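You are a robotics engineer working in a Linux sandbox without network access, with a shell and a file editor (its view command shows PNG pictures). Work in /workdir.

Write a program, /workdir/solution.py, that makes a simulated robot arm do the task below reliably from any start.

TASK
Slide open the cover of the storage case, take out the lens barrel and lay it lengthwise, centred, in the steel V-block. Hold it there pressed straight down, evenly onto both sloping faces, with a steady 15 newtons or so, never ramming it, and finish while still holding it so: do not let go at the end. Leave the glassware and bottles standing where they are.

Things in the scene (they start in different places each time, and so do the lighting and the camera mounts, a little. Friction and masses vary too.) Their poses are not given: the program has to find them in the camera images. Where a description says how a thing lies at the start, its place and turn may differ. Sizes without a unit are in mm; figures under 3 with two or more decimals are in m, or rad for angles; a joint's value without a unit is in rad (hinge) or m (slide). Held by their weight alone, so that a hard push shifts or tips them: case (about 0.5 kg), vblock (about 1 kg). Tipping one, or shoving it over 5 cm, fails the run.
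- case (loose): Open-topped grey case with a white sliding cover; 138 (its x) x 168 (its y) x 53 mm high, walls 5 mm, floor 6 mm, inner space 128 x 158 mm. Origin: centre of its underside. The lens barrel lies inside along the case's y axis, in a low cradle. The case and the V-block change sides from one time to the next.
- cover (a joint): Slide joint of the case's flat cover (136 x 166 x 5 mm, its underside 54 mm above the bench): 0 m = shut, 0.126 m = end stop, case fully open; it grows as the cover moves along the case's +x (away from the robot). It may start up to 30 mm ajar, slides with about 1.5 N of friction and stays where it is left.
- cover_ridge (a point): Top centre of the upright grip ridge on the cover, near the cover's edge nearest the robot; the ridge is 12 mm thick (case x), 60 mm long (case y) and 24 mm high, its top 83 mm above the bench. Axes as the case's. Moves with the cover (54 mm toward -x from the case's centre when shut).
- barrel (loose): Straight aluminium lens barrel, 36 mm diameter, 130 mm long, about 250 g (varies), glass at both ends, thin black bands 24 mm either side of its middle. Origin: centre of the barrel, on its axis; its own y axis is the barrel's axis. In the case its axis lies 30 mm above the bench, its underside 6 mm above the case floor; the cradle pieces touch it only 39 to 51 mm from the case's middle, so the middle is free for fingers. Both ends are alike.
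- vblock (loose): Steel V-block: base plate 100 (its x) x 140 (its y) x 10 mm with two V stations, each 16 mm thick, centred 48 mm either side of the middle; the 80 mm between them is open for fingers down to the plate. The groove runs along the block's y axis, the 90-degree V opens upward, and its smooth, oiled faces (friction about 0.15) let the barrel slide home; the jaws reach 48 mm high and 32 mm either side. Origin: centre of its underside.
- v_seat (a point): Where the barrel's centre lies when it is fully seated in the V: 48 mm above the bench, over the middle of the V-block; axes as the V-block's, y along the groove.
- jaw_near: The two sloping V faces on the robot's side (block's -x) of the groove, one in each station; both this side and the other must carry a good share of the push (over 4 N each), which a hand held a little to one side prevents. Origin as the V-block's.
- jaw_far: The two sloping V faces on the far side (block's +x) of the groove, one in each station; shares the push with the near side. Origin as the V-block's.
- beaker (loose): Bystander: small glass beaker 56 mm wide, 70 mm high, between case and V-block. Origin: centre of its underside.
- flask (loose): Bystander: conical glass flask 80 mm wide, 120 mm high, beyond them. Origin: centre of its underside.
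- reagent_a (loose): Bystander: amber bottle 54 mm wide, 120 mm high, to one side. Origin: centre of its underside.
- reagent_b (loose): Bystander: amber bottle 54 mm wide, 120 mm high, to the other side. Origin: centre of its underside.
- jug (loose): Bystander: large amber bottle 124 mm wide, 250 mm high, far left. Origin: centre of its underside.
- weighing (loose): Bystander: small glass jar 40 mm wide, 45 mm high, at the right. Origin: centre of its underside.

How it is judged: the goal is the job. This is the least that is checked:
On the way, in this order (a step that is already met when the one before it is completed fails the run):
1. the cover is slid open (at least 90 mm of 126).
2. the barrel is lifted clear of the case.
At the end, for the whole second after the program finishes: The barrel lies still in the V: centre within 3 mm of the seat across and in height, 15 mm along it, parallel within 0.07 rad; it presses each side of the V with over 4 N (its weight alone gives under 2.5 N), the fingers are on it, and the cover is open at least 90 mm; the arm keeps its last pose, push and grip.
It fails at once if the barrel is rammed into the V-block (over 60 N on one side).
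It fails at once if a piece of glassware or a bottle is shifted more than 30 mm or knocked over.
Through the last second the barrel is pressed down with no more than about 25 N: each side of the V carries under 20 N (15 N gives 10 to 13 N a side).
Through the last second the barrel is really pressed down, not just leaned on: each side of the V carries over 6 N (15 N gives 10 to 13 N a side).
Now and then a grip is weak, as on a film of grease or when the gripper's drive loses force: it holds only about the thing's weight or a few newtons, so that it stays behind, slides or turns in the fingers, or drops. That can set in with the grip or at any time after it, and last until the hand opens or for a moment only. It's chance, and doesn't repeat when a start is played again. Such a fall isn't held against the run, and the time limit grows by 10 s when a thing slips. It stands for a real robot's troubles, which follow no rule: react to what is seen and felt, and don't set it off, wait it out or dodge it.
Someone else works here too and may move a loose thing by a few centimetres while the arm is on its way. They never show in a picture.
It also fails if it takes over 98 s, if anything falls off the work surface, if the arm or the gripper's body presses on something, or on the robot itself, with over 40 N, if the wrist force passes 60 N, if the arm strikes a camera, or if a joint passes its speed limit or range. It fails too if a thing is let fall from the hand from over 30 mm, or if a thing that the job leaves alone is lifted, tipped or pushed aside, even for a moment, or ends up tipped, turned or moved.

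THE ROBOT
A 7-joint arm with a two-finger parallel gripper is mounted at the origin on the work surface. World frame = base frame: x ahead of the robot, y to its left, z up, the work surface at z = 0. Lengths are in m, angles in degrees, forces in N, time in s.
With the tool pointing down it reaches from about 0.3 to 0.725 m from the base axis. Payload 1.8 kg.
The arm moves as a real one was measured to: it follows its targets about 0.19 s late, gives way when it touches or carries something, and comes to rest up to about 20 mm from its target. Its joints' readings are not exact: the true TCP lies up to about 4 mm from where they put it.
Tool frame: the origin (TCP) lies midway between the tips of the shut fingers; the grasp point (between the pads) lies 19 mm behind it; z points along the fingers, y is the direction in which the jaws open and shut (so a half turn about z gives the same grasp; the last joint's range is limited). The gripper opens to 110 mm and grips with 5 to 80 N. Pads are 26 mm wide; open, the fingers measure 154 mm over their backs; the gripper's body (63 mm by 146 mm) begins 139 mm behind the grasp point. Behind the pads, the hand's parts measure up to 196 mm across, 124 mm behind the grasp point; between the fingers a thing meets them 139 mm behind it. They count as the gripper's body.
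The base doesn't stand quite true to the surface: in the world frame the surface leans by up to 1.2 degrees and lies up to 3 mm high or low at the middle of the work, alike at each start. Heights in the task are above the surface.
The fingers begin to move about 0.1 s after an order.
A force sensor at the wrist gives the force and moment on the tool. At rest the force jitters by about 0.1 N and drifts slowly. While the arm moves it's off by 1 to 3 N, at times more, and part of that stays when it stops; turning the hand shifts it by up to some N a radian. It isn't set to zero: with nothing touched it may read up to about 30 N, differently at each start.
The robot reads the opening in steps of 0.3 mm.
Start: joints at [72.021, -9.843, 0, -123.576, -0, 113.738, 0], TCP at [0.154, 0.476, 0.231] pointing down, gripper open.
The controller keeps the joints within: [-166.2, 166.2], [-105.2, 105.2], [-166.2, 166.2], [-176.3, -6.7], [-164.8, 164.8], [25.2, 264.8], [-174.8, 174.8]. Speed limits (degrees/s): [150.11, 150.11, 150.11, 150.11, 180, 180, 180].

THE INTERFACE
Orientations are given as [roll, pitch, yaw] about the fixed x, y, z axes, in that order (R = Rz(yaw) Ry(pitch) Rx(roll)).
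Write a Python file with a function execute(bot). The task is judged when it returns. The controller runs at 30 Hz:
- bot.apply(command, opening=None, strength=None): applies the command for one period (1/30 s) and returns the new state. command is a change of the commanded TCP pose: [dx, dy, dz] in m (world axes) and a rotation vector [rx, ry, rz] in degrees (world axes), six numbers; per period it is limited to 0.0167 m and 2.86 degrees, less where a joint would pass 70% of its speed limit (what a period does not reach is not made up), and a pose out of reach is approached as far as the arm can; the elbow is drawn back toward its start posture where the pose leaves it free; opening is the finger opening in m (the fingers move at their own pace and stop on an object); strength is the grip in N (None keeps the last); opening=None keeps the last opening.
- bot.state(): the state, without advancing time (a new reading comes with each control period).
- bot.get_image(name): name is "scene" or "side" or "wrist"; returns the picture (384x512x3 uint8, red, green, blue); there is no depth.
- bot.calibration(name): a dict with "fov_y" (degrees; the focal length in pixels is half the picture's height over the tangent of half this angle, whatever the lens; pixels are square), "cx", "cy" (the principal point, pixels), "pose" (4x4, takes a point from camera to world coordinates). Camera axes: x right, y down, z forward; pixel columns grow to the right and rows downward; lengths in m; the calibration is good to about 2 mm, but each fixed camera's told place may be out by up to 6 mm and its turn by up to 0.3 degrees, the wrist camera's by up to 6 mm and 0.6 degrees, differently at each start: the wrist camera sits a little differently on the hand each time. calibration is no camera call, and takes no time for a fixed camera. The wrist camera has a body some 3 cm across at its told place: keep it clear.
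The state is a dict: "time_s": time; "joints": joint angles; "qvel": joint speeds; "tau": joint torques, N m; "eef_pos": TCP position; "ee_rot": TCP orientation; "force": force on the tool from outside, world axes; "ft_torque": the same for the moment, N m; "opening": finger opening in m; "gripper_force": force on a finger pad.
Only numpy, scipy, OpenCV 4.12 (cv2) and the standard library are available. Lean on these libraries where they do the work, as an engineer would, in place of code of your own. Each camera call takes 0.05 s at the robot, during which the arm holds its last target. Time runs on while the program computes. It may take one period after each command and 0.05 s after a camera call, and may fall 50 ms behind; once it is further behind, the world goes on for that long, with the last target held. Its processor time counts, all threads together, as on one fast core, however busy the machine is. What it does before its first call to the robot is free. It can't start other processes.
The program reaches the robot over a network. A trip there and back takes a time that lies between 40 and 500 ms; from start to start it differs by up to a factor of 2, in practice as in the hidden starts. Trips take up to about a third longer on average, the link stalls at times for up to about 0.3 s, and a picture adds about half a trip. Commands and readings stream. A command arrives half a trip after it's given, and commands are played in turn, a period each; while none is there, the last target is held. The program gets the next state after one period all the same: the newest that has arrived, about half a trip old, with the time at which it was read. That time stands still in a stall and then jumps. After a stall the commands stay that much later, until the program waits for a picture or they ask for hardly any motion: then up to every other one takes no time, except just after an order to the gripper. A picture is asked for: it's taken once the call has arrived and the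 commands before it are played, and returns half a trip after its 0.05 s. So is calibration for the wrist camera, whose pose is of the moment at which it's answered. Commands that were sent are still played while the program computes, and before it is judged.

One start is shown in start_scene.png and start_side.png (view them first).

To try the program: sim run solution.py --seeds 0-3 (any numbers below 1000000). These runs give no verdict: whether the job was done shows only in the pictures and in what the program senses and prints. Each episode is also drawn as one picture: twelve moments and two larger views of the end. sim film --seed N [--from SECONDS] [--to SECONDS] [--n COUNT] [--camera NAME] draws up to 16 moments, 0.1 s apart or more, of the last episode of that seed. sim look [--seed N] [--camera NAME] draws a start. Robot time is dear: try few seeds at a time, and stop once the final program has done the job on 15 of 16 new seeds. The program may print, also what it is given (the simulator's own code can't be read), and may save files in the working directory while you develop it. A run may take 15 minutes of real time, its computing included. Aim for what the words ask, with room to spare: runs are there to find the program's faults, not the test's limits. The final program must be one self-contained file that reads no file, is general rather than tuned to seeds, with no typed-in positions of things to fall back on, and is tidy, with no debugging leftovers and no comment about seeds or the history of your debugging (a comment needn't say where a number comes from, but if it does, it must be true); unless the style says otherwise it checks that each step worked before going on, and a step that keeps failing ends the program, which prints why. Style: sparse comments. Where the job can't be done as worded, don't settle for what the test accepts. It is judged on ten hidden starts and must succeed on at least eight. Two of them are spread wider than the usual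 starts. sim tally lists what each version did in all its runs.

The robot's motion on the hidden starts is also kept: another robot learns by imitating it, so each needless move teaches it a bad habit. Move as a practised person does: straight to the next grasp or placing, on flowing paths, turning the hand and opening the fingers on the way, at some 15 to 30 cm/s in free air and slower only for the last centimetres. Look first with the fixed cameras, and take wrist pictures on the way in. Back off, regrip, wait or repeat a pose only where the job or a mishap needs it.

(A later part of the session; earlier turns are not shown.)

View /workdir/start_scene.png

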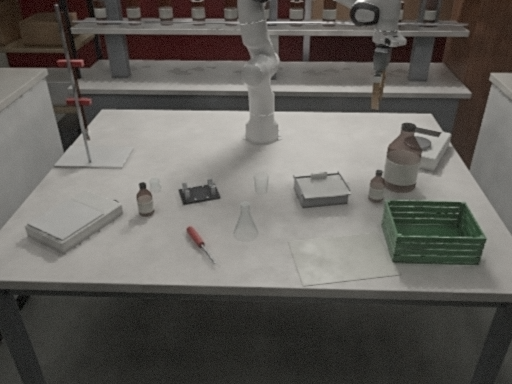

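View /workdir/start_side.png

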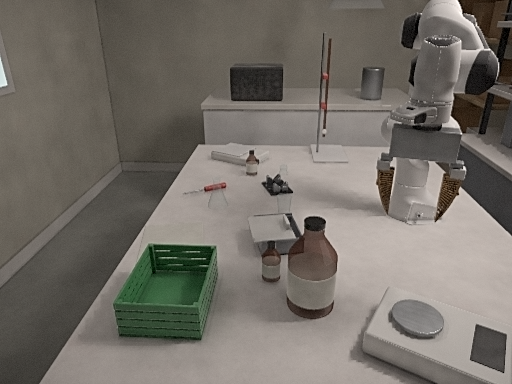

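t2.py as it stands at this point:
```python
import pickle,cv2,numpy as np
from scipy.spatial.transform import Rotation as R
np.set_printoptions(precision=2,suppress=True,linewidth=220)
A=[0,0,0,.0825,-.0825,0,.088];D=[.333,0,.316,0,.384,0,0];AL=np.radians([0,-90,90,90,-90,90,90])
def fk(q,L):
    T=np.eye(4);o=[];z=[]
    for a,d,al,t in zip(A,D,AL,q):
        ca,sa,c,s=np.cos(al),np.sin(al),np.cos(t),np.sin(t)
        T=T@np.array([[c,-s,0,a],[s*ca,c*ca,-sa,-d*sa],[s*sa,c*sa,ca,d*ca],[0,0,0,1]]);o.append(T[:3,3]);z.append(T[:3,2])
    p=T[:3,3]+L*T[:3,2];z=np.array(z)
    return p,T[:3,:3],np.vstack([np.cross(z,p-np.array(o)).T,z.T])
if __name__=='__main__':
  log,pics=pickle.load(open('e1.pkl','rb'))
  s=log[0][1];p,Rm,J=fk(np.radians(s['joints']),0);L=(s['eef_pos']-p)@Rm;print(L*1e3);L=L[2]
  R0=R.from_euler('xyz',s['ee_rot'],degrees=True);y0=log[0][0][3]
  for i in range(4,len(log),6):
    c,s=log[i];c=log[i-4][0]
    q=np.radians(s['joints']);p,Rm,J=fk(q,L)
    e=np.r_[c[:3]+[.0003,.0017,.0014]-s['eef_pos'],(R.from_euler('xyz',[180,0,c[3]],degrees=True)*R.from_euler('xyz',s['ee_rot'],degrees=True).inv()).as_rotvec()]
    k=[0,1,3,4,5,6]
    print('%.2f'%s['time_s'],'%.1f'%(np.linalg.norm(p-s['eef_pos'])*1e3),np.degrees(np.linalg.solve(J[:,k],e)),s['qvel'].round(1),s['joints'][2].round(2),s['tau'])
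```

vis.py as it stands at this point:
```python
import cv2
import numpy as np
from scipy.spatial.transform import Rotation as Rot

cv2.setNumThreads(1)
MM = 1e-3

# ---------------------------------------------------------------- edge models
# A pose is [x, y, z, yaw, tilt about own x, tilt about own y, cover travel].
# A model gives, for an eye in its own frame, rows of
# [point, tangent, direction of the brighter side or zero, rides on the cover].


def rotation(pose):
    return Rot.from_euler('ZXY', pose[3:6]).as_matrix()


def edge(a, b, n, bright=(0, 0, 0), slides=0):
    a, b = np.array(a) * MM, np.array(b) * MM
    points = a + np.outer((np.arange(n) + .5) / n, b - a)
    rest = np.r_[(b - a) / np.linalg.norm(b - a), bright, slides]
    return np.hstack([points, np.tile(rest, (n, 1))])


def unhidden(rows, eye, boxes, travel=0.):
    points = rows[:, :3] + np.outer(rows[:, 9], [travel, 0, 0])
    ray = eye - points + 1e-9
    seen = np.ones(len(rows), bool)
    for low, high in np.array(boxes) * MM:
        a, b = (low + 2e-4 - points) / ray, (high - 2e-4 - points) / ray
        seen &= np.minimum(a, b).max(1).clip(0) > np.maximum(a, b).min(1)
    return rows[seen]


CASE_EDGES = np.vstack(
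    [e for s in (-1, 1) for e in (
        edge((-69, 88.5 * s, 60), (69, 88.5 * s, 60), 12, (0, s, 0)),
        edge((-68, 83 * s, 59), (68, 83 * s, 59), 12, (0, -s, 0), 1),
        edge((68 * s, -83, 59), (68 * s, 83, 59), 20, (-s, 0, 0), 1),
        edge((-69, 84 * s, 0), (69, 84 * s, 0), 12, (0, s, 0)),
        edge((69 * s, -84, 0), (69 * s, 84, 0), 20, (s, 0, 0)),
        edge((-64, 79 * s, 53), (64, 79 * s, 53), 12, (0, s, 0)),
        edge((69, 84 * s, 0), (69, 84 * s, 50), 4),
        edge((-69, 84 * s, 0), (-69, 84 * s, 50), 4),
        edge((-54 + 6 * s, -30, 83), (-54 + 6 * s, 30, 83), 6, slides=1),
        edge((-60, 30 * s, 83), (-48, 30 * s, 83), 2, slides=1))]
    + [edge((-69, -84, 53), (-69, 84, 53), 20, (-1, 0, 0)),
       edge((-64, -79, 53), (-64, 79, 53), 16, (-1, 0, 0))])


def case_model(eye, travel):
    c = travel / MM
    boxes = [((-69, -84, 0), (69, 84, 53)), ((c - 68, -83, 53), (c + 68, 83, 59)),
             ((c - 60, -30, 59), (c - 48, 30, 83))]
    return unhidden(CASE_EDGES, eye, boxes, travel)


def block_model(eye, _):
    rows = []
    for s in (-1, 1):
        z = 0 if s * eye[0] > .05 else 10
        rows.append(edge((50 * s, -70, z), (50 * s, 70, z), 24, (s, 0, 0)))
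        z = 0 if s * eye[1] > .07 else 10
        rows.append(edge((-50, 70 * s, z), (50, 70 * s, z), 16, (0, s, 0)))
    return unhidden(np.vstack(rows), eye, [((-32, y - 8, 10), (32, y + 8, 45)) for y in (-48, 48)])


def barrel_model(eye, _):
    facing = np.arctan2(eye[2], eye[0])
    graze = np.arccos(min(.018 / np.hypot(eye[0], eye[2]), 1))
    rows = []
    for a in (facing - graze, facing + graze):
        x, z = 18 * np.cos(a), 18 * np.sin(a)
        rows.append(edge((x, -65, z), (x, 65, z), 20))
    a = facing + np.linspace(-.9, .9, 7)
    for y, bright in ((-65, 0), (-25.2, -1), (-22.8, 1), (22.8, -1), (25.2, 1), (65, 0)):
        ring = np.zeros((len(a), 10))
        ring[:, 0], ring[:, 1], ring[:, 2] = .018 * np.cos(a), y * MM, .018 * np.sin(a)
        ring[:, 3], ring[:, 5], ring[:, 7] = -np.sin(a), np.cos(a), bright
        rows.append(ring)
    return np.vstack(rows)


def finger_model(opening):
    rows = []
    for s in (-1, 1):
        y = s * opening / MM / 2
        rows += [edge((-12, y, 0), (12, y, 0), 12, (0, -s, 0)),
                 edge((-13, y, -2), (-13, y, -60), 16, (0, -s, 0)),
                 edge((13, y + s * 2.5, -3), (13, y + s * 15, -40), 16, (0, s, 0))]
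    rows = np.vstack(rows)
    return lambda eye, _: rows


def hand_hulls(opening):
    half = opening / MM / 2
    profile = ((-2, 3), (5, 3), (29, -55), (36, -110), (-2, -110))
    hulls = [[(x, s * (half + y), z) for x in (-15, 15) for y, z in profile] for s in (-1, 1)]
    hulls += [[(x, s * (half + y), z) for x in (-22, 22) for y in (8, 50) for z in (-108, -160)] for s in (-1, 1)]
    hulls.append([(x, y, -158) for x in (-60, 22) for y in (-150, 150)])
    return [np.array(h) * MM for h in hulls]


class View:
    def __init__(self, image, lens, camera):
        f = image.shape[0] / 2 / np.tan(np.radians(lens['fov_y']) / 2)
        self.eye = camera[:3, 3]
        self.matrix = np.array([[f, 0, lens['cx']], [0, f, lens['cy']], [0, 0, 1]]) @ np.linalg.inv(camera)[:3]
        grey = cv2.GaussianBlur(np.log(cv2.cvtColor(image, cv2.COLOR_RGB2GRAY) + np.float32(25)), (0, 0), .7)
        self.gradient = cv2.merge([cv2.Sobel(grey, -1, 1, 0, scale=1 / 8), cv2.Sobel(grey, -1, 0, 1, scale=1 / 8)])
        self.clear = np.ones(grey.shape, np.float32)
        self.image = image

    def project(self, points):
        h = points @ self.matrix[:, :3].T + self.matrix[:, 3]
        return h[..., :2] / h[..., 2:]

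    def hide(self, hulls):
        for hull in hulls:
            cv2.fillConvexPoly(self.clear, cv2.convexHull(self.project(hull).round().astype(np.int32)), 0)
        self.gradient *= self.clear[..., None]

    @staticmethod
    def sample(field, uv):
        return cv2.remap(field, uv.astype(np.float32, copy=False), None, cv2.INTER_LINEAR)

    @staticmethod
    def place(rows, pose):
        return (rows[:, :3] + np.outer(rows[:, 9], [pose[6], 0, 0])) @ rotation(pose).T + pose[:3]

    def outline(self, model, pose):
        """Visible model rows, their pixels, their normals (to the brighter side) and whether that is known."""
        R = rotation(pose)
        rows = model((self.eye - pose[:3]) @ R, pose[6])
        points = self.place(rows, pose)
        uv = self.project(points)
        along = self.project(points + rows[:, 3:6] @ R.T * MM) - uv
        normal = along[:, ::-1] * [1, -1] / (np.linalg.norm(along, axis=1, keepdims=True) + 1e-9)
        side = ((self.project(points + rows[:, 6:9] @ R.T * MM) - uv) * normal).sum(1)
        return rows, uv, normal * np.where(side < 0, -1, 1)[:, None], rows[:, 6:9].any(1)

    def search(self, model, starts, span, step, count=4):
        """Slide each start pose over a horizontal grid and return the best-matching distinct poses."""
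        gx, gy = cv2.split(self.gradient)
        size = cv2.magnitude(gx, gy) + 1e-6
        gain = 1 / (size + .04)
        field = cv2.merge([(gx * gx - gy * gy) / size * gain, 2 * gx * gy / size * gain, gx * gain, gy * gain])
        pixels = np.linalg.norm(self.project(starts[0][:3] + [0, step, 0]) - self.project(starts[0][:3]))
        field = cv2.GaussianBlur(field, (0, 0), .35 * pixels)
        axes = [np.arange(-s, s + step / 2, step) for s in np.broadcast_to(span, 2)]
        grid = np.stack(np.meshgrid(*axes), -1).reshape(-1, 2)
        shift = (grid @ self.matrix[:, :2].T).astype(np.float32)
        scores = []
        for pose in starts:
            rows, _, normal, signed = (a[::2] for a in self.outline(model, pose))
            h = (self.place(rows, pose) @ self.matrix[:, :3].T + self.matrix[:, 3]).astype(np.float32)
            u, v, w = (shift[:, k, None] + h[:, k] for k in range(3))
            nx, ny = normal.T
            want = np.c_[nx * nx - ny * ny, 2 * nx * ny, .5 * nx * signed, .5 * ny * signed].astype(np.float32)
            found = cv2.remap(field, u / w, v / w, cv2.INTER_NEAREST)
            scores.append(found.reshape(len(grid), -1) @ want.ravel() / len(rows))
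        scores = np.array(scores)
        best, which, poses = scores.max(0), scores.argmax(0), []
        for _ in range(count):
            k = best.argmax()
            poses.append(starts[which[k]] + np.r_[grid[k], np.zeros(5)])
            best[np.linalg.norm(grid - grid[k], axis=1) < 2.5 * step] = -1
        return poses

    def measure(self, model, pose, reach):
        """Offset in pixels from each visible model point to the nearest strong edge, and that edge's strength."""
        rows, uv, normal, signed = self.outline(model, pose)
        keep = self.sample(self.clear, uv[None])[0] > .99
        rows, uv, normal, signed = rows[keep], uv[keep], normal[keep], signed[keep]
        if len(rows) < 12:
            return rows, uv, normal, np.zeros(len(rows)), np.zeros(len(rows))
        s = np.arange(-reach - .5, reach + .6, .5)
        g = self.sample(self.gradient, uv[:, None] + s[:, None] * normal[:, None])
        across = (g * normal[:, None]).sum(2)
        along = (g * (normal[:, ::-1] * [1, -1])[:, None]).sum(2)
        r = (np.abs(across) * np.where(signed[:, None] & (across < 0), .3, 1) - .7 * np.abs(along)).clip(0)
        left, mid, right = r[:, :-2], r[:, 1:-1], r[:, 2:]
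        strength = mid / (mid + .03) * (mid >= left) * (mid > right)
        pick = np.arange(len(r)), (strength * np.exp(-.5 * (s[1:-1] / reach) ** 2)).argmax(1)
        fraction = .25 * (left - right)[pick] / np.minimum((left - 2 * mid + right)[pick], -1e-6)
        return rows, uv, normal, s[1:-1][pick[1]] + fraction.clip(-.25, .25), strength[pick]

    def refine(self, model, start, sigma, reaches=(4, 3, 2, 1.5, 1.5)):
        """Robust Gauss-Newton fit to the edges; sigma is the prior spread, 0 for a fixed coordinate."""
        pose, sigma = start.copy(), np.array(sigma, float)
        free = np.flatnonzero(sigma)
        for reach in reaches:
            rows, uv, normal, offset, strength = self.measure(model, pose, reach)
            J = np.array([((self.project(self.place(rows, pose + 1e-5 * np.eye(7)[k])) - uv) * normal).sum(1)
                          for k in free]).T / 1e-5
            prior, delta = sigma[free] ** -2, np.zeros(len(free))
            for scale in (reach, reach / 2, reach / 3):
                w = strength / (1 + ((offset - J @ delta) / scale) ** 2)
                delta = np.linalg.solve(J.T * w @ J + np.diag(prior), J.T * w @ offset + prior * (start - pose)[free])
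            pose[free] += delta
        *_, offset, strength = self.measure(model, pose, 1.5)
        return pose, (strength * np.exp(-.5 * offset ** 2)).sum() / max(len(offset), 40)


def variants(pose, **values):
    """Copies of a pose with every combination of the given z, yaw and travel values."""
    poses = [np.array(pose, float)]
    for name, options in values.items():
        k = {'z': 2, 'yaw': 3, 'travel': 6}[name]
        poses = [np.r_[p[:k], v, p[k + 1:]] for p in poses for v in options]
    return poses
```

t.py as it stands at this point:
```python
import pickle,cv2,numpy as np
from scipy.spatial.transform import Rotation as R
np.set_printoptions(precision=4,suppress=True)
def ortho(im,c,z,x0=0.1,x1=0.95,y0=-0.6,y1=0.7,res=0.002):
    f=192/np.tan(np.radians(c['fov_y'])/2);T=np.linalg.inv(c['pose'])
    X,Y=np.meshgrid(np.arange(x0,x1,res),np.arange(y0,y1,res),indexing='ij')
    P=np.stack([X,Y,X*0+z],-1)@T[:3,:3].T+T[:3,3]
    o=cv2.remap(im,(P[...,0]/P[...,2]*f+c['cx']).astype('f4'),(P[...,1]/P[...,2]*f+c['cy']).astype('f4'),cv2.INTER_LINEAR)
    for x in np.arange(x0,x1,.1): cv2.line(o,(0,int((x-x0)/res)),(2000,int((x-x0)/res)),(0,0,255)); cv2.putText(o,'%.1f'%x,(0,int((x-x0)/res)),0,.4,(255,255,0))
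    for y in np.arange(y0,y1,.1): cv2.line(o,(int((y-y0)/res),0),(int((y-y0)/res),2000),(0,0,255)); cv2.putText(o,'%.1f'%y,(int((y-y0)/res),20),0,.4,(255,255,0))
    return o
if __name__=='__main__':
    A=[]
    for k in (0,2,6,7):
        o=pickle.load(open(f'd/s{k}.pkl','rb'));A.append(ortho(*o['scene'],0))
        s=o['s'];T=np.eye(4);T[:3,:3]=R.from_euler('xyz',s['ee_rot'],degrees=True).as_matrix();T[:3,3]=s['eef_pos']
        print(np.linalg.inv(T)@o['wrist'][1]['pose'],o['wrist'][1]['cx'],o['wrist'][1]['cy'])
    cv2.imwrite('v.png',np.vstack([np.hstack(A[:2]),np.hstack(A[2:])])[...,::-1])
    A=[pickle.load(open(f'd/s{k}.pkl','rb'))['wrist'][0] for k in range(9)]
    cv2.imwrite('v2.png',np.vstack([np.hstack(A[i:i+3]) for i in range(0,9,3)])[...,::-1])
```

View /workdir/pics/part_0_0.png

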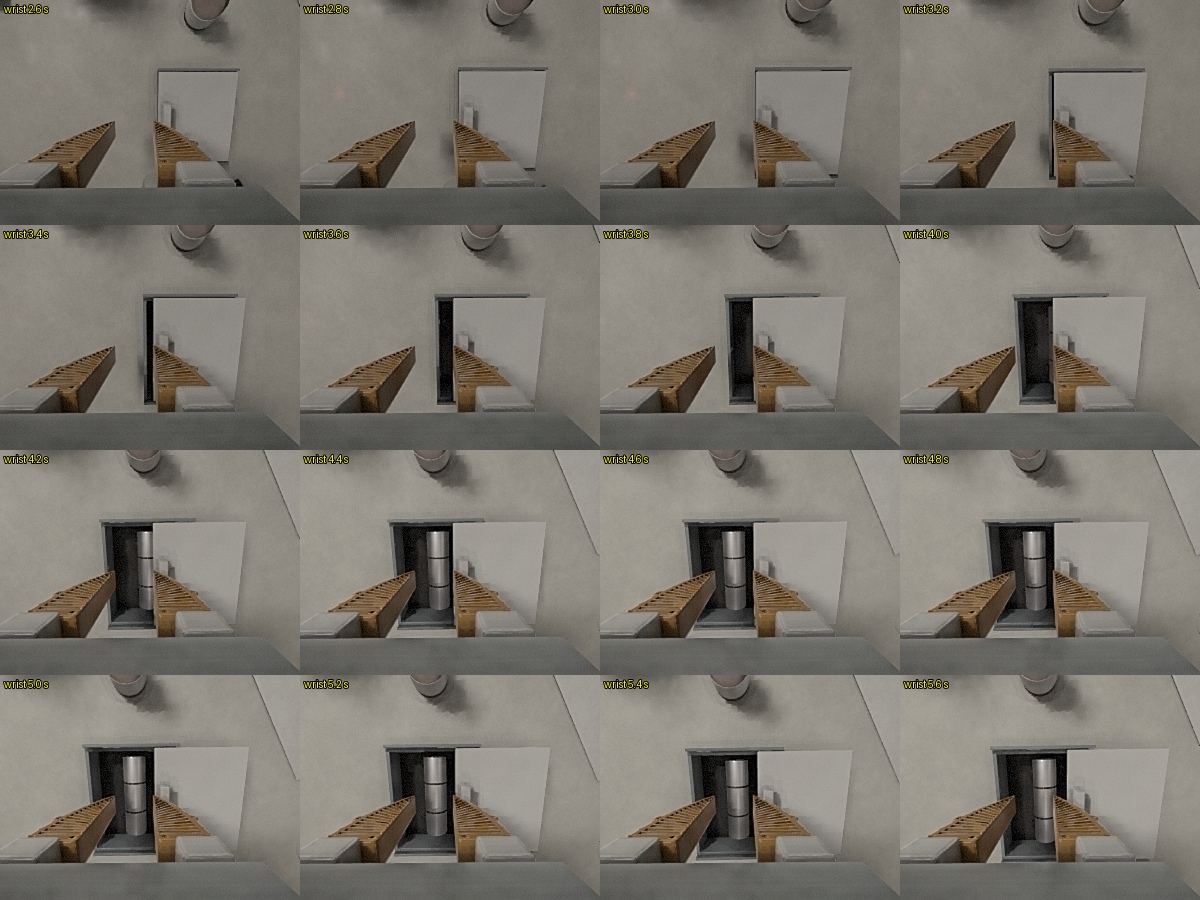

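```bash
cd /workdir; cat > p3.py <<'E'
import numpy as np, pickle
def execute(bot):
    out=[]
    def wait(n):
        S=[bot.apply([0]*6) for _ in range(n)][-6:]
        return {k:np.mean([s[k] for s in S],0) for k in ('tau','joints','eef_pos')}|{'ee_rot':S[-1]['ee_rot']}
    wait(5)
    for k in range(6):
        d=np.eye(6)[k]*(.0015 if k<3 else .3)
        bot.apply(d);a=wait(17);bot.apply(-2*d);b=wait(17);bot.apply(d);out.append((d*2,a,b))
    pickle.dump(out,open('/workdir/e3.pkl','wb'))
E
sim run p3.py --seeds 0 | head -2; cat > t7.py <<'E'
from t2 import *
from scipy.optimize import least_squares
out=pickle.load(open('e3.pkl','rb'))
def model(x,L):
    r=[]
    for d,a,b in out:
        q=np.radians(a['joints']);J=fk(q,.3483)[2];Jf=fk(q,L)[2]
        dq=np.linalg.pinv(J)@np.r_[d[:3],np.radians(d[3:])]-np.radians(a['joints']-b['joints'])
        r.append((np.diag(x[:7])+Jf.T@np.diag([x[7]]*3+[x[8]]*3)@Jf)@dq)
    return np.array(r)
Y=np.array([a['tau']-b['tau'] for d,a,b in out]);np.set_printoptions(precision=3);print(Y)
print(np.array([a['joints']-b['joints'] for d,a,b in out]))
x0=np.array([40,30,50,25,35,25,10,400,15.,.107]);print(model(x0,.107))
f=least_squares(lambda x:(model(x,x[9])-Y).ravel(),x0);print(f.x,f.fun.std())
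E
python3 t7.py
```

```text
seed 0: ran (8.94 s)
  peaks (forces smoothed over 0.04 s; joint_speed as a share of its limit): {'wrist_N': 0.07, 'joint_speed': 0.0}
[[-0.678  0.138 -0.746  0.156 -0.103  0.036 -0.053]
 [ 0.22   0.516  0.245  0.305  0.034  0.054  0.02 ]
 [ 0.    -0.567  0.012  0.571  0.01  -0.133 -0.002]
 [-0.164 -0.565 -0.258 -0.367  0.14   0.358 -0.026]
 [-0.506  0.174 -0.742  0.121  0.415 -0.114 -0.11 ]
 [ 0.167 -0.021  0.116  0.004 -0.075 -0.001 -0.262]]
[[-0.     0.     0.     0.001 -0.    -0.     0.   ]
 [-0.     0.     0.     0.052 -0.     0.001 -0.   ]
 [ 0.    -0.     0.     0.05   0.     0.    -0.   ]
 [-0.     0.    -0.     0.     0.     0.     0.   ]
 [-0.     0.     0.    -0.    -0.    -0.     0.   ]
 [-0.     0.     0.001 -0.     0.001 -0.     0.   ]]
[[-0.664  0.135 -0.746  0.144 -0.093  0.035 -0.053]
 [ 0.216  0.505  0.242  0.315  0.03   0.071  0.017]
 [-0.    -0.57  -0.001  0.586 -0.    -0.121  0.   ]
 [-0.171 -0.582 -0.243 -0.352  0.138  0.369 -0.033]
 [-0.53   0.188 -0.754  0.115  0.426 -0.119 -0.1  ]
 [ 0.189 -0.001  0.122  0.001 -0.071  0.    -0.26 ]]
[ 47.212  31.72   54.049  24.645  35.904  25.734  11.163 392.095  13.38    0.113] 0.008569730782673392
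```

```bash
cd /workdir; cat > t8.py <<'E'
from t2 import *
S=[l[1] for l in pickle.load(open('e1.pkl','rb'))[0]]+[l[1] for l in pickle.load(open('e2.pkl','rb'))[0][:84]]
t=np.array([s['time_s'] for s in S]);qd=np.array([s['qvel'] for s in S]);acc=np.radians(qd[2:]-qd[:-2])/np.maximum(t[2:]-t[:-2],.03)[:,None]
X=[];Y=[]
for s,a in zip(S[1:-1],acc):
    T=np.eye(4);F=[]
    for aa,d,al,th in zip(A,D,AL,np.radians(s['joints'])):
        ca,sa,c,n=np.cos(al),np.sin(al),np.cos(th),np.sin(th)
        T=T@np.array([[c,-n,0,aa],[n*ca,c*ca,-sa,-d*sa],[n*sa,c*sa,ca,d*ca],[0,0,0,1]]);F.append(T)
    G=np.zeros((7,28));M=np.zeros((7,7))
    for i in range(7):
        Jv=np.zeros((3,7))
        for j in range(i+1):
            z=F[j][:3,2];Jv[:,j]=np.cross(z,F[i][:3,3]-F[j][:3,3]);G[j,4*i]=Jv[2,j]*9.81
            G[j,4*i+1:4*i+4]=np.cross(z,F[i][:3,:3].T)[:,2]*9.81
        M[:,i]=Jv.T@Jv@a
    for j in range(7):
        v=s['qvel'][j]
        if abs(v)>.4:
            e=np.eye(7)[j];X.append(np.r_[e*np.sign(v),e*np.radians(v),e*a[j],M[j],G[j]]);Y.append(s['tau'][j])
X=np.array(X);Y=np.array(Y);x=np.linalg.solve(X.T@X+1e-3*np.eye(X.shape[1]),X.T@Y);print(x[:21].reshape(3,7),(X@x-Y).std())
E
python3 t8.py
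```

```text
[[ 0.94  0.97  0.65  0.78  0.88  0.71  0.31]
 [-0.02  0.6   0.64  0.39 -0.63  0.07  0.01]
 [ 0.22  1.18  0.12  0.04  0.26  0.03  0.04]] 0.09009377956402799
```

```bash
cd /workdir; cat > head.py <<'E'
"""Open the storage case, move the lens barrel to the V-block and hold it pressed there."""
from collections import deque
from itertools import product

import cv2
import numpy as np
from scipy.spatial.transform import Rotation as Rot

cv2.setNumThreads(1)
MM = 1e-3
DT = 1 / 30
UP = np.array([0., 0., 1.])

OPENING = .053
RIDGE_X, RIDGE_GRIP_Z = -.054, .068
TRAVEL_GOAL, TRAVEL_ENOUGH = .121, .108
CRADLE_Z, SEAT_Z = .030, .048
GRIP_DEPTH = .016
CRUISE_Z, HOVER_Z = .128, .090
BARREL_WEIGHT, PUSH = 2.45, 15.


class Failed(Exception):
    pass


class Dropped(Exception):
    pass


E
python3 - <<'E'
s=open('/workdir/vis.py').read()
s=s[s.index('# -------'):s.index('def variants')]
s=s.replace("# ---------------------------------------------------------------- edge models\n# A pose","# A pose")
s=s.replace("""        grey = cv2.GaussianBlur(np.log(cv2.cvtColor(image, cv2.COLOR_RGB2GRAY) + np.float32(25)), (0, 0), .7)
        self.gradient = cv2.merge([cv2.Sobel(grey, -1, 1, 0, scale=1 / 8), cv2.Sobel(grey, -1, 0, 1, scale=1 / 8)])
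""","""        grey = image if image.ndim == 2 else cv2.cvtColor(image, cv2.COLOR_RGB2GRAY)
        grey = cv2.GaussianBlur(grey.astype(np.float32), (0, 0), .7)
        level = 8 * (cv2.blur(grey, (13, 13)) + 25)
        self.gradient = cv2.merge([cv2.Sobel(grey, -1, 1, 0) / level, cv2.Sobel(grey, -1, 0, 1) / level])
""").replace("        self.image = image\n","")
s=s.replace("    def search(self, model, starts, span, step, count=4):","    def search(self, model, starts, span, step, count):")
s=s.replace("""axes = [np.arange(-s, s + step / 2, step) for s in np.broadcast_to(span, 2)]""","""axes = [np.arange(-s, s + step / 2, step) for s in np.broadcast_to(span, 2)]""")
s=s.rstrip()+'''

    def locate(self, model, starts, span, step, sigma, count=3):
        fits = [self.refine(model, p, sigma) for p in self.search(model, starts, span, step, count)]
        return max(fits, key=lambda fit: fit[1])


def variants(pose, z=(0,), yaw=(0,), pitch=(0,), travel=(0,)):
    """The pose changed by every combination of the given offsets."""
    return [pose + np.array([0, 0, dz, a, b, 0, c]) for dz, a, b, c in product(z, yaw, pitch, travel)]


def upright(x, y, z, yaw):
    return np.array([x, y, z, yaw, 0, 0, 0], float)


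def point(pose, x, y, z):
    return pose[:3] + Rot.from_euler('z', pose[3]).apply([x, y, z])


def wrap(angle, period=2 * np.pi):
    return (angle + period / 2) % period - period / 2


'''
s=s.replace("def finger_model",'''def barrel_hull(pose):
    a = np.arange(12) * np.pi / 6
    ring = np.c_[.02 * np.cos(a), 0 * a, .02 * np.sin(a)]
    return np.vstack([ring + [0, y, 0] for y in (-.067, .067)]) @ rotation(pose).T + pose[:3]


def finger_model''')
open('/workdir/mid.py','w').write(s)
E
cat > tail.py <<'E'
def pointing_down(yaw):
    return Rot.from_euler('xyz', [np.pi, 0, yaw])


class Arm:
    """Follows [x, y, z, yaw] references with the tool down, allowing for the arm's friction and give."""
    LINKS = list(zip([0, 0, 0, .0825, -.0825, 0, .088], [.333, 0, .316, 0, .384, 0, 0],
                     np.radians([0, -90, 90, 90, -90, 90, 90])))
    FLANGE, TOOL = .107, .348
    JOINT_STIFFNESS = np.diag([40., 30, 50, 25, 35, 25, 10])
    FLANGE_STIFFNESS = np.diag([400., 400, 400, 15, 15, 15])
    FRICTION = .85 * np.array([.94, .97, .65, .78, .85, .71, .31])
    ELBOW_RATE = .33
    LEAD = .1

    def __init__(self, bot):
        self.bot = bot
        self.state = bot.state()
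        self.fresh = True
        self.ref = np.r_[self.position, np.radians(self.state['ee_rot'][2])]
        self.sent = self.position, self.orientation
        self.recent = deque([self.ref] * 15, 15)
        self.readings = deque([self.state], 120)
        self.sliding = np.zeros(7)
        self.trim = np.zeros(6)
        self.trimmed = np.ones(6)  # pose axes under feedback; contact switches them off
        self.load = np.zeros(6)  # wrench to exert at the TCP
        self.eased_load = np.zeros(6)
        self.order = None, None

    @property
    def position(self):
        return np.array(self.state['eef_pos'])

    @property
    def orientation(self):
        return Rot.from_euler('xyz', self.state['ee_rot'], degrees=True)

    def jacobians(self):
        T, frames = np.eye(4), []
        for (a, d, twist), q in zip(self.LINKS, np.radians(self.state['joints'])):
            ct, st, c, s = np.cos(twist), np.sin(twist), np.cos(q), np.sin(q)
            T = T @ [[c, -s, 0, a], [s * ct, c * ct, -st, -d * st], [s * st, c * st, ct, d * ct], [0, 0, 0, 1]]
            frames.append(T[:3])
        axes, origins = np.array(frames)[:, :, 2], np.array(frames)[:, :, 3]
        return [np.vstack([np.cross(axes, origins[-1] + length * axes[-1] - origins).T, axes.T])
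                for length in (self.TOOL, self.FLANGE)]

    def hand(self, age=0.):
        """Tool pose as a matrix, `age` seconds before the latest reading."""
        back = -age * self.jacobians()[0] @ np.radians(self.state['qvel'])
        T = np.eye(4)
        T[:3, :3], T[:3, 3] = (Rot.from_rotvec(back[3:]) * self.orientation).as_matrix(), self.position + back[:3]
        return T

    def step(self, ref):
        change, self.ref = ref - self.ref, np.array(ref)
        change = np.r_[change[:3], 0, 0, change[3]]
        self.recent.append(self.ref)
        J, flange = self.jacobians()
        inverse = np.linalg.pinv(J)
        elbow = np.eye(7)[2] - inverse @ J[:, 2]
        drift = -np.radians(self.state['joints'][2]) * self.ELBOW_RATE * DT * elbow / max(elbow[2], .1)
        self.sliding = np.clip(self.sliding + (inverse @ change + drift) / .004, -1, 1)

        # Errors count from the nearest recent reference, so mere lag is not integrated.
        recent = np.array(self.recent)
        near = recent[np.linalg.norm(recent[:, :3] - self.position, axis=1).argmin()]
        error = np.r_[(near[:3] - self.position).clip(-.008, .008),
                      (pointing_down(near[3]) * self.orientation.inv()).as_rotvec().clip(-.02, .02)]
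        speed = np.linalg.norm(recent[-1, :2] - recent[0, :2]) / (len(recent) * DT)
        if self.fresh:
            self.trim += 1.5 * DT * self.trimmed * error / (1 + (speed / .1) ** 2)

        self.eased_load += .35 * (self.load - self.eased_load)
        stiffness = self.JOINT_STIFFNESS + flange.T @ self.FLANGE_STIFFNESS @ flange
        offset = J @ np.linalg.solve(stiffness, self.FRICTION * self.sliding + J.T @ self.eased_load)
        offset += self.trim + change * self.LEAD / DT
        shift = ref[:3] + offset[:3] - self.sent[0]
        turn = (Rot.from_rotvec(offset[3:]) * pointing_down(ref[3]) * self.sent[1].inv()).as_rotvec(degrees=True)
        shift *= .015 / max(np.linalg.norm(shift), .015)
        turn *= 2.5 / max(np.linalg.norm(turn), 2.5)
        self.sent = self.sent[0] + shift, Rot.from_rotvec(turn, degrees=True) * self.sent[1]
        self.read(self.bot.apply(np.r_[shift, turn], *self.order))

    def read(self, state):
        self.fresh = state['time_s'] > self.state['time_s']
        self.state = state
        if self.fresh:
            self.readings.append(state)

    def wait(self, seconds, until=lambda: False):
        for _ in range(round(seconds / DT)):
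            if until():
                return
            self.step(self.ref)

    def move(self, legs, yaw=None, stop=lambda: False):
        """Flow through (point, speed) legs with rounded corners; False if `stop` cut it short."""
        points, times = [self.ref[:3]], [0.]
        for target, speed in legs:
            times.append(times[-1] + max(np.linalg.norm(target - points[-1]) / speed, 1e-3))
            points.append(target)
        turn = 0. if yaw is None else yaw - self.ref[3]
        times = np.array(times) * max(1, abs(turn) / 1.2 / times[-1])
        window = np.hanning(15) / np.hanning(15).sum()
        t = np.arange(-13, times[-1] / DT + 14) * DT
        columns = [np.interp(t, times, c) for c in np.array(points).T]
        columns.append(self.ref[3] + turn * np.clip(t / (.75 * times[-1]), 0, 1))
        for ref in np.array([np.convolve(c, window, 'valid') for c in columns]).T:
            self.step(ref)
            if stop():
                return False
        return True

    def stay(self):
        """Take the present position as the reference."""
        self.ref = np.r_[self.position, self.ref[3]]
        self.recent.extend([self.ref] * len(self.recent))

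    def force(self, count=3):
        return np.mean([s['force'] for s in list(self.readings)[-count:]], 0)

    def descend(self, legs, yaw):
        """Move down to a grasp; False if the fingers meet something on the way."""
        rest = self.force(6)

        def bumped():
            return np.linalg.norm(self.force() - rest) > 8

        def arrived():
            return np.linalg.norm(self.position - self.ref[:3]) < .004

        if self.move(legs, yaw, bumped):
            self.wait(.8, lambda: bumped() or arrived())
        if bumped():
            self.stay()
            return False
        return True

    def grip(self, width, strength):
        """Close the fingers; True if they hold something of about that width, firmly."""
        self.trimmed[:] = 0
        self.order = 0., strength
        self.wait(.2)

        def holding():
            return all(abs(s['opening'] - width) < .007 and s['gripper_force'] > .6 * strength
                       for s in list(self.readings)[-2:])

        self.wait(1., holding)
        return holding()

    def release(self):
        self.load[:] = 0
        self.order = OPENING, None
        self.wait(.8, lambda: self.state['opening'] > OPENING - .012)
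        self.trimmed[:] = 1

    def yaw_across(self, pose):
        """The nearest hand yaw with the jaws across the pose's y axis that the last joint can reach."""
        bearing = np.arctan2(pose[1], pose[0])
        options = [bearing + wrap(pose[3] + side - bearing) for side in (-np.pi / 2, np.pi / 2)]
        return min(options, key=lambda a: abs(a - self.ref[3]) + 10 * (abs(a - bearing) > np.radians(163)))


class Job:
    WORK_CENTRE, WORK_SPAN = upright(.52, 0, 0, 0), (.22, .44)

    def __init__(self, bot):
        self.bot, self.arm = bot, Arm(bot)
        self.lens = self.mount = self.case = self.block = None

    def fixed_view(self, name):
        image, lens = self.bot.get_image(name), self.bot.calibration(name)
        return View(image, lens, np.array(lens['pose']))

    def wrist_view(self):
        image = self.bot.get_image('wrist')
        self.arm.read(self.bot.state())
        hand = self.arm.hand(age=.06)
        view = View(image, self.lens, hand @ self.mount)
        view.hide([h @ hand[:3, :3].T + hand[:3, 3] for h in hand_hulls(self.arm.state['opening'])])
        return view, hand

    def calibrate_wrist(self):
        """Correct the told camera mount from where the fingers appear."""
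        self.lens = self.bot.calibration('wrist')
        blue = self.bot.get_image('wrist')[..., 2]
        self.arm.read(self.bot.state())
        self.mount = np.linalg.inv(self.arm.hand()) @ self.lens['pose']
        pose, score = View(blue, self.lens, self.mount).locate(
            finger_model(self.arm.state['opening']), [np.zeros(7)], .012, .0015, [.005] * 3 + [.008] * 3 + [0], 1)
        if score > .5:
            seen = np.eye(4)
            seen[:3, :3], seen[:3, 3] = rotation(pose), pose[:3]
            self.mount = np.linalg.inv(seen) @ self.mount

    def survey(self, *models):
        """Rough poses from the fixed cameras: the scene camera finds things, the side one betters their x."""
        scene, side, poses = self.fixed_view('scene'), self.fixed_view('side'), []
        for model in models:
            slides = model is case_model
            sigma = [.02, .02, 0, .2, 0, 0, .015 * slides]
            starts = variants(self.WORK_CENTRE, yaw=np.radians(np.arange(-45, 46, 9)), travel=[.016 * slides])
            pose, score = scene.locate(model, starts, self.WORK_SPAN, .01, sigma, 4)
            if score < .35:
                raise Failed(f"the {'case' if slides else 'V-block'} is not in the scene picture")
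            check, score = side.locate(model, [pose], .032, .004, sigma, 2)
            if score > .45:
                pose[0] = check[0]
            poses.append(pose)
        return poses

    def see_case(self, view, travels):
        starts = variants(upright(*self.case[:4]), yaw=(-.12, 0, .12), travel=travels)
        pose, score = view.locate(case_model, starts, .064, .004, [.02, .02, .003, .2, .008, .008, .02], 4)
        if score > .45:
            self.case = pose
        return score > .45

    def see_block(self, view):
        starts = variants(upright(*self.block[:4]), yaw=(-.24, -.12, 0, .12, .24))
        pose, score = view.locate(block_model, starts, .072, .004, [.02, .02, .003, .2, .008, .008, 0])
        if score > .5:
            self.block = pose
        return score > .5

    @staticmethod
    def see_barrel(view, starts, span, step, count=2):
        pose, score = view.locate(barrel_model, starts, span, step, [.02, .02, .01, .2, .08, 0, 0], count)
        return pose if score > .55 else None

    def see_held_barrel(self, view, hand):
        guess = upright(*(hand[:3, 3] - GRIP_DEPTH * hand[:3, 2]), self.arm.ref[3] - np.pi / 2)
        starts = variants(guess, z=(-.012, 0, .012), pitch=(-.6, -.3, 0, .3, .6))
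        barrel = self.see_barrel(view, starts, .027, .003)
        if barrel is None:
            raise Dropped
        view.hide([barrel_hull(barrel)])
        return barrel

    def ridge(self, z, travel=None):
        return point(self.case, RIDGE_X + (self.case[6] if travel is None else travel), 0, z)

    def slide_cover(self):
        """Grip the ridge and slide it, bearing down so that the case stays put."""
        arm = self.arm
        legs = [(self.ridge(.105), .18), (self.ridge(RIDGE_GRIP_Z), .1)]
        if arm.descend(legs, arm.yaw_across(self.case)) and arm.grip(.010, 30):
            arm.trimmed[:] = 1, 1, 0, 1, 1, 1
            arm.load[:3] = 1.5 * rotation(self.case)[:, 0] - 6 * UP
            rest = arm.force()
            arm.wait(.1)
            if not arm.move([(self.ridge(RIDGE_GRIP_Z, TRAVEL_GOAL), .13)],
                            stop=lambda: np.linalg.norm((arm.force() - rest)[:2]) > 12):
                arm.stay()
            arm.load[2] = 0
            arm.wait(.15)
            arm.release()
            return True
        arm.release()
        return False

    def open_case(self):
        """Returns the barrel's pose in the opened case, or None if it is not to be seen there."""
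        arm = self.arm
        arm.order = OPENING, None
        arm.move([(self.ridge(.138), .28)], arm.yaw_across(self.case))
        travels = np.arange(0, .036, .007)
        for _ in range(6):
            view, _ = self.wrist_view()
            if not self.see_case(view, travels):
                self.case, = self.survey(case_model)
                arm.move([(self.ridge(.138), .2)], arm.yaw_across(self.case))
                travels = np.arange(0, .127, .007)
                continue
            if self.case[6] > TRAVEL_ENOUGH:
                starts = [upright(*point(self.case, 0, 0, CRADLE_Z), self.case[3])]
                return self.see_barrel(view, starts, .025, .0025)
            if self.case[6] > .04:
                arm.move([(np.r_[arm.ref[:2], max(arm.ref[2], .11)], .15), (self.ridge(.11), .15)])
            slid = self.slide_cover()
            above = np.r_[arm.ref[:2], self.case[2] + (.104 if slid else .138)]
            if slid:
                arm.move([(above, .15), (point(self.case, .02, 0, .104), .18), (point(self.case, 0, 0, .09), .15)])
            else:
                arm.move([(above, .15)])
            travels = np.arange(0, .127, .007)
        raise Failed('the cover would not open')

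    def find_barrel(self):
        """Look for the barrel below the hand, then farther afield, and return its pose seen from above."""
        arm = self.arm
        arm.release()
        arm.move([(np.r_[arm.ref[:2], max(arm.ref[2], CRUISE_Z)], .2)])
        yaws, heights = np.radians(np.arange(-90, 90, 10)), (.02, .045, .075)
        for _ in range(4):
            view, _ = self.wrist_view()
            starts = variants(upright(*arm.ref[:2], 0, 0), z=heights, yaw=yaws)
            barrel = self.see_barrel(view, starts, .18, .006, 6)
            if barrel is not None and np.linalg.norm(barrel[:2] - arm.ref[:2]) < .025:
                return barrel
            if barrel is None:
                scene = self.fixed_view('scene')
                barrel, _ = scene.locate(barrel_model, variants(self.WORK_CENTRE, z=[.018], yaw=yaws),
                                         self.WORK_SPAN, .008, [.02, .02, 0, .2, 0, 0, 0], 6)
            if not .28 < np.linalg.norm(barrel[:2]) < .725:
                raise Failed('the barrel is out of reach')
            arm.move([(np.r_[barrel[:2], CRUISE_Z + .015], .2)], arm.yaw_across(barrel))
        raise Failed('the barrel is nowhere to be seen')

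    def take_barrel(self, barrel):
        arm = self.arm
        grasp = np.r_[barrel[:2], max(barrel[2] - GRIP_DEPTH, self.case[2] + .005)]
        legs = [(grasp + .052 * UP, .15), (grasp + .012 * UP, .12), (grasp, .06)]
        if not arm.descend(legs, arm.yaw_across(barrel)):
            raise Dropped
        self.grip_barrel()

    def grip_barrel(self):
        if not self.arm.grip(.034, 55):
            self.arm.release()
            if not self.arm.grip(.034, 55):
                raise Dropped
        self.arm.load[:] = 0, 0, BARREL_WEIGHT, 0, 0, 0

    def move_barrel(self, legs, yaw=None):
        self.arm.trimmed[:] = 1
        if not self.arm.move(legs, yaw, lambda: self.arm.state['opening'] < .022):
            self.arm.stay()
            raise Dropped

    def carry(self):
        """Lift the barrel and bring it over the V-block."""
        here, hover = self.arm.ref[:3], point(self.block, 0, 0, HOVER_Z)
        way = np.linalg.norm(hover[:2] - here[:2])
        if way < .06:
            legs = [(np.r_[here[:2], hover[2]], .15), (hover, .15)]
        else:
            toward = np.r_[hover[:2] - here[:2], 0] / way
            legs = [(np.r_[here[:2], CRUISE_Z - .01], .2), (np.r_[here[:2], CRUISE_Z] + .015 * toward, .24),
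                    (np.r_[hover[:2], CRUISE_Z] - .04 * toward, .27), (hover, .15)]
        yaw = self.arm.yaw_across(self.block)
        self.move_barrel(legs, yaw, )

    def lower(self, barrel, hand):
        """Lay the barrel in the V; returns the wrist reading from just before it touched."""
        arm = self.arm
        turn = wrap(self.block[3] - barrel[3], np.pi)
        yaw = np.arctan2(hand[1, 0], hand[0, 0])
        yaw = arm.ref[3] + wrap(yaw + turn - arm.ref[3])
        held = (barrel[:3] - hand[:3, 3]) @ hand[:3, :3]
        touch = point(self.block, 0, 0, SEAT_Z + .048 * abs(np.sin(barrel[4]))) - pointing_down(yaw).apply(held)
        self.move_barrel([(touch + .035 * UP, .12), (touch + .014 * UP, .09), (touch + .001 * UP, .03)], yaw)
        free = [s for s in arm.readings if s['eef_pos'][2] > touch[2] + .007][-10:]
        return np.median([np.r_[s['force'], s['ft_torque']] for s in free], 0)

    def felt(self, tare, count):
        """Force and moment about the barrel's centre, in the block's axes."""
        arm = self.arm
        wrench = np.mean([np.r_[s['force'], s['ft_torque']] for s in list(arm.readings)[-count:]], 0) - tare
        moment = wrench[3:] - np.cross(arm.orientation.apply(UP) * (arm.TOOL - GRIP_DEPTH), wrench[:3])
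        return (np.array([wrench[:3], moment]) @ rotation(self.block)).ravel()

    def press(self, tare, push):
        """Servo the push straight down with no side force or twist; False if it gives way or will not settle."""
        arm = self.arm
        arm.trimmed[:] = 0
        goal = np.array([0, 0, push + BARREL_WEIGHT, 0, 0, 0])
        gain = np.array([3, 1.5, 2.2, 1.5, 0, 1.5])
        band = np.array([1, 1.5, .8, .35, np.inf, .35])
        limit = np.array([10, 6, 26, 1.2, 1.2, 1.2])
        floor, steady = self.block[2] + SEAT_Z - GRIP_DEPTH - .009, 0
        for _ in range(round(6 / DT)):
            arm.step(arm.ref)
            if arm.state['opening'] < .022:
                raise Dropped
            if arm.position[2] < floor:
                return False
            if arm.fresh:
                felt = self.felt(tare, 2)
                cap = 8 if felt[2] > 2 else 5
                rate = gain * (felt - goal).clip(-cap, cap)
                arm.load = (arm.load + DT * (rate.reshape(2, 3) @ rotation(self.block).T).ravel()).clip(-limit, limit)
                steady = steady + 1 if (abs(self.felt(tare, 4) - goal) < band).all() else 0
            if steady >= 8:
                return True
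        return (abs(self.felt(tare, 10) - goal) < 2.5 * band).all()

    def ease_off(self):
        self.arm.load[:] = 0
        self.arm.stay()
        self.arm.wait(.3)

    def regrip(self, barrel):
        """Let the barrel settle in the V and take it again at the proper depth; returns the hanging reading."""
        arm = self.arm
        arm.release()
        grasp = np.r_[barrel[:2], self.block[2] + SEAT_Z - GRIP_DEPTH]
        arm.move([(grasp, .06)], arm.yaw_across(self.block))
        arm.wait(.6, lambda: np.linalg.norm(arm.position - grasp) < .003)
        arm.wait(.15)
        tare = np.mean([np.r_[s['force'], s['ft_torque']] for s in list(arm.readings)[-4:]], 0)
        self.grip_barrel()
        arm.load[:] = 0
        return tare - [0, 0, BARREL_WEIGHT, 0, 0, 0]

    def seat(self):
        """From above the V-block to the barrel seated and pressed; False if it has to be lifted and laid again."""
        view, hand = self.wrist_view()
        barrel = self.see_held_barrel(view, hand)
        if not self.see_block(view):
            self.block, = self.survey(block_model)
            return False
        if np.linalg.norm(self.block[:2] - barrel[:2]) > .05:
            return False
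        askew = abs(barrel[4]) > .08 or barrel[2] - hand[2, 3] < .007
        tare = self.lower(barrel, hand)
        for _ in range(4):
            pressed = not askew and self.press(tare, PUSH)
            if not pressed:
                self.ease_off()
            view, hand = self.wrist_view()
            barrel = self.see_held_barrel(view, hand)
            seen = self.see_block(view)
            across, along, high = (barrel[:3] - point(self.block, 0, 0, SEAT_Z)) @ rotation(self.block)
            skew = wrap(barrel[3] - self.block[3], np.pi)
            if not seen or abs(across) > (.003 if pressed else .008) or abs(along) > .007 or abs(skew) > .06:
                self.ease_off()
                return False
            if pressed and abs(high) < .005 and self.press(tare, PUSH):
                felt = self.felt(tare, 6)
                print(f'Holding the barrel with {felt[2] - BARREL_WEIGHT:.1f} N down and {felt[0]:.1f} N across; '
                      f'seen {across / MM:.1f} mm across, {along / MM:.1f} mm along and {high / MM:.1f} mm above '
                      f'the seat, {skew:.3f} rad askew.')
                return True
            print('The barrel has slipped in the fingers; gripping it again in the V.')
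            self.ease_off()
            tare, askew = self.regrip(barrel), False
        raise Failed('the barrel keeps slipping under the push')

    def place(self):
        for _ in range(4):
            self.carry()
            if self.seat():
                return
            print('The barrel is not lined up with the V-block; aiming again.')
        raise Failed('the barrel would not seat in the V-block')

    def run(self):
        self.calibrate_wrist()
        self.case, self.block = self.survey(case_model, block_model)
        barrel = self.open_case()
        print(f'The cover is open {self.case[6] / MM:.0f} mm.')
        for _ in range(5):
            try:
                self.take_barrel(self.find_barrel() if barrel is None else barrel)
                return self.place()
            except Dropped:
                print('The barrel is not in the hand; looking for it.')
                barrel = None
        raise Failed('the barrel could not be held')


def execute(bot):
    try:
        Job(bot).run()
    except Failed as reason:
        print(f'Stopped: {reason}.')
E
sed -i 's/self.move_barrel(legs, yaw, )/self.move_barrel(legs, yaw)/' tail.py
cat head.py mid.py tail.py > solution.py
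cat > harness.py <<'E'


import pickle, os, time, traceback
_L = {'ticks': [], 'fits': [], 'views': []}
_step, _vinit, _locate = Arm.step, View.__init__, View.locate
_J = []
def step(self, ref):
    _step(self, ref)
    _L['ticks'].append((self.ref.copy(), self.state, self.load.copy(), self.trim.copy()))
def vinit(self, image, lens, camera):
    _vinit(self, image, lens, camera)
    self.k = len(_L['views']); _L['views'].append((image, lens, camera, _J[0].arm.state, len(_L['ticks'])))
def locate(self, model, *a, **k):
    t = time.process_time(); r = _locate(self, model, *a, **k)
    _L['fits'].append((self.k, model.__name__, r[0].copy(), r[1], time.process_time() - t))
    return r
Arm.step, View.__init__, View.locate = step, vinit, locate
def execute(bot):
    j = Job(bot); _J[:] = [j]
    for v in _L.values(): v.clear()
    if 'inject' in globals(): inject(j)
    try:
        j.run()
    except Failed as r:
        print('Stopped', r)
    except Exception:
        print(traceback.format_exc())
    f0 = bot.state()['force']; t0 = bot.state()['time_s']
    while bot.state()['time_s'] < t0 + 1: bot.get_image('side')
    print('done at %.1f; force change after' % t0, (bot.state()['force'] - f0).round(1))
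    key = int(_L['views'][1][1]['pose'][0, 3] * 1e6) % 100000
    print('log', key)
    pickle.dump(_L, open(f'/workdir/logs/{key}.pkl', 'wb'))
E
cat > show.py <<'E'
import sys,pickle,cv2,numpy as np
import solution as S
np.set_printoptions(precision=1,suppress=True,linewidth=220)
U=np.array([1e3,1e3,1e3,57.3,57.3,57.3,1e3])
A=[]
for key in sys.argv[2:]:
    L=pickle.load(open(f'logs/{key}.pkl','rb'));print('==',key)
    for k,(im,lens,cam,s,n) in enumerate(L['views']):
        v=S.View(im,lens,cam);F=[f for f in L['fits'] if f[0]==k]
        if im.ndim==2: print('  fingers',F[0][2]*U,'%.2f'%F[0][3]);continue
        o=cv2.resize(im,None,fx=1.5,fy=1.5,interpolation=cv2.INTER_CUBIC)
        if n: print(' view',k,'t %.2f tick'%s['time_s'],n,'tcp',s['eef_pos']*1e3,'err',(s['eef_pos']-L['ticks'][n-1][0][:3])*1e3,s['ee_rot'],'qv %.1f'%abs(s['qvel']).max())
        for f,col in zip(F,[(255,0,0),(0,255,0),(0,100,255)]):
            print('    ',k,f[1],f[2]*U,'%.2f  %.2fs'%f[3:])
            for u in v.outline(getattr(S,f[1]),f[2])[1]: cv2.circle(o,tuple(((u+.5)*24-8).astype(int).tolist()),16,col,-1,cv2.LINE_AA,4)
        if k>2: A.append(o[90:490,180:580] if 'w' not in sys.argv[1] else cv2.resize(o,(533,400)))
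    if 't' in sys.argv[1]:
        f0=L['ticks'][0][1]
        for i,(r,s,l,t) in list(enumerate(L['ticks']))[::4]: print(i,'%.2f'%s['time_s'],r*U[:4],(s['eef_pos']-r[:3])*1e3,np.array([(s['ee_rot'][0])%360-180,s['ee_rot'][1],s['ee_rot'][2]-r[3]*57.296]),'F',s['force']-f0['force'],(s['ft_torque']-f0['ft_torque'])*10,'L',l[:3],'T',t[:3]*1e3,'%.1f %.0f'%(s['opening']*1e3,s['gripper_force']))
n=4 if 'w' not in sys.argv[1] else 3
A+=[A[0]*0]*(-len(A)%n);cv2.imwrite('v.png',np.vstack([np.hstack(A[i:i+n]) for i in range(0,len(A),n)])[...,::-1])
E
mkdir -p logs; cat > t9.py <<'E'
import pickle,time,numpy as np, solution as S
np.set_printoptions(precision=1,suppress=True,linewidth=220)
U=np.array([1e3,1e3,1e3,57.3,57.3,57.3,1e3])
class B:
    def __init__(s,o): s.o=o
    def state(s): return s.o['s']
    def get_image(s,n): return s.o[n][0]
    def calibration(s,n): return s.o[n][1]
for k in range(12):
    j=S.Job(B(pickle.load(open(f'd/s{k}.pkl','rb'))));t=time.process_time();j.calibrate_wrist();r=j.survey(S.case_model,S.block_model);print(k,[(p*U)[[0,1,3,6]] for p in r],j.mount[:3,3]*1e3,time.process_time()-t)
E
python3 t9.py; cat solution.py harness.py > test.py; sim run test.py --seeds 0
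```

```text
0 [array([457.5, 206.2, -20. ,   1.9]), array([489.6, -70.6,  10.2,   0. ])] [  68.    22.3 -219.2] 0.7586812059999999
1 [array([ 566.3, -175.3,   10. ,   28.6]), array([573.9, 229.3,  -4.3,   0. ])] [  67.2   28.7 -219.9] 0.8131068699999997
2 [array([ 503.6, -161. ,   23.8,   23.2]), array([449.3, 235.5, -14.9,   0. ])] [  64.4   24.6 -218.4] 0.850858374
3 [array([530.9, 149.2, -18.2,  26.3]), array([ 444.5, -269.2,  -19. ,    0. ])] [  68.9   24.1 -221.8] 0.7855118419999996
4 [array([575.4, 262.9, -24.5,  28. ]), array([ 496.6, -240.1,  -14.6,    0. ])] [  63.    24.3 -225.2] 0.6923712559999995
5 [array([ 538.8, -270.5,  -18. ,   33.3]), array([589.1, 213.3, -19.6,   0. ])] [  60.1   23.  -223.1] 0.6983362060000005
6 [array([391.3, 261.4,  25. ,  30.3]), array([ 623.2, -293.9,   -6.9,    0. ])] [  64.8   21.9 -216.2] 0.8438672919999997
7 [array([486.4, -83.3,   6.8,  18.5]), array([564. , 130.4,  14.6,   0. ])] [  65.    27.  -219.8] 0.8545629440000004
8 [array([447.1, 228.4,  23.2,   9. ]), array([ 471.9, -214.2,   -5.1,    0. ])] [  66.4   26.9 -219.5] 0.6838168279999994
9 [array([ 584.4, -265.6,   23.4,   28.9]), array([587.9, 141.7,  18.7,   0. ])] [  65.3   22.3 -219.3] 0.771370430000001
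10 [array([442.5, 171.1, -13.2,  28.3]), array([ 514.2, -243.5,   15.2,    0. ])] [  67.9   28.3 -222.7] 0.6677840990000004
11 [array([432.9, 180. ,   4.1,   8.9]), array([ 526.1, -210.6,  -16.9,    0. ])] [  68.9   22.6 -223.4] 0.7608286790000012
seed 0: ran (24.83 s, 0.38 s of it while the program computed)
  peaks (forces smoothed over 0.04 s; joint_speed as a share of its limit): {'wrist_N': 18.59, 'joint_speed': 0.34}
  printed:
    The cover is open 123 mm.
    Holding the barrel with 14.6 N down and 0.1 N across; seen 0.0 mm across, -0.0 mm along and 2.2 mm above the seat, -0.011 rad askew.
    done at 22.4; force change after [-0.1 -0.1  0.3]
    log 98455
seed 0 drawn, picture: /workdir/pics/film_16_0.png
1 run
```

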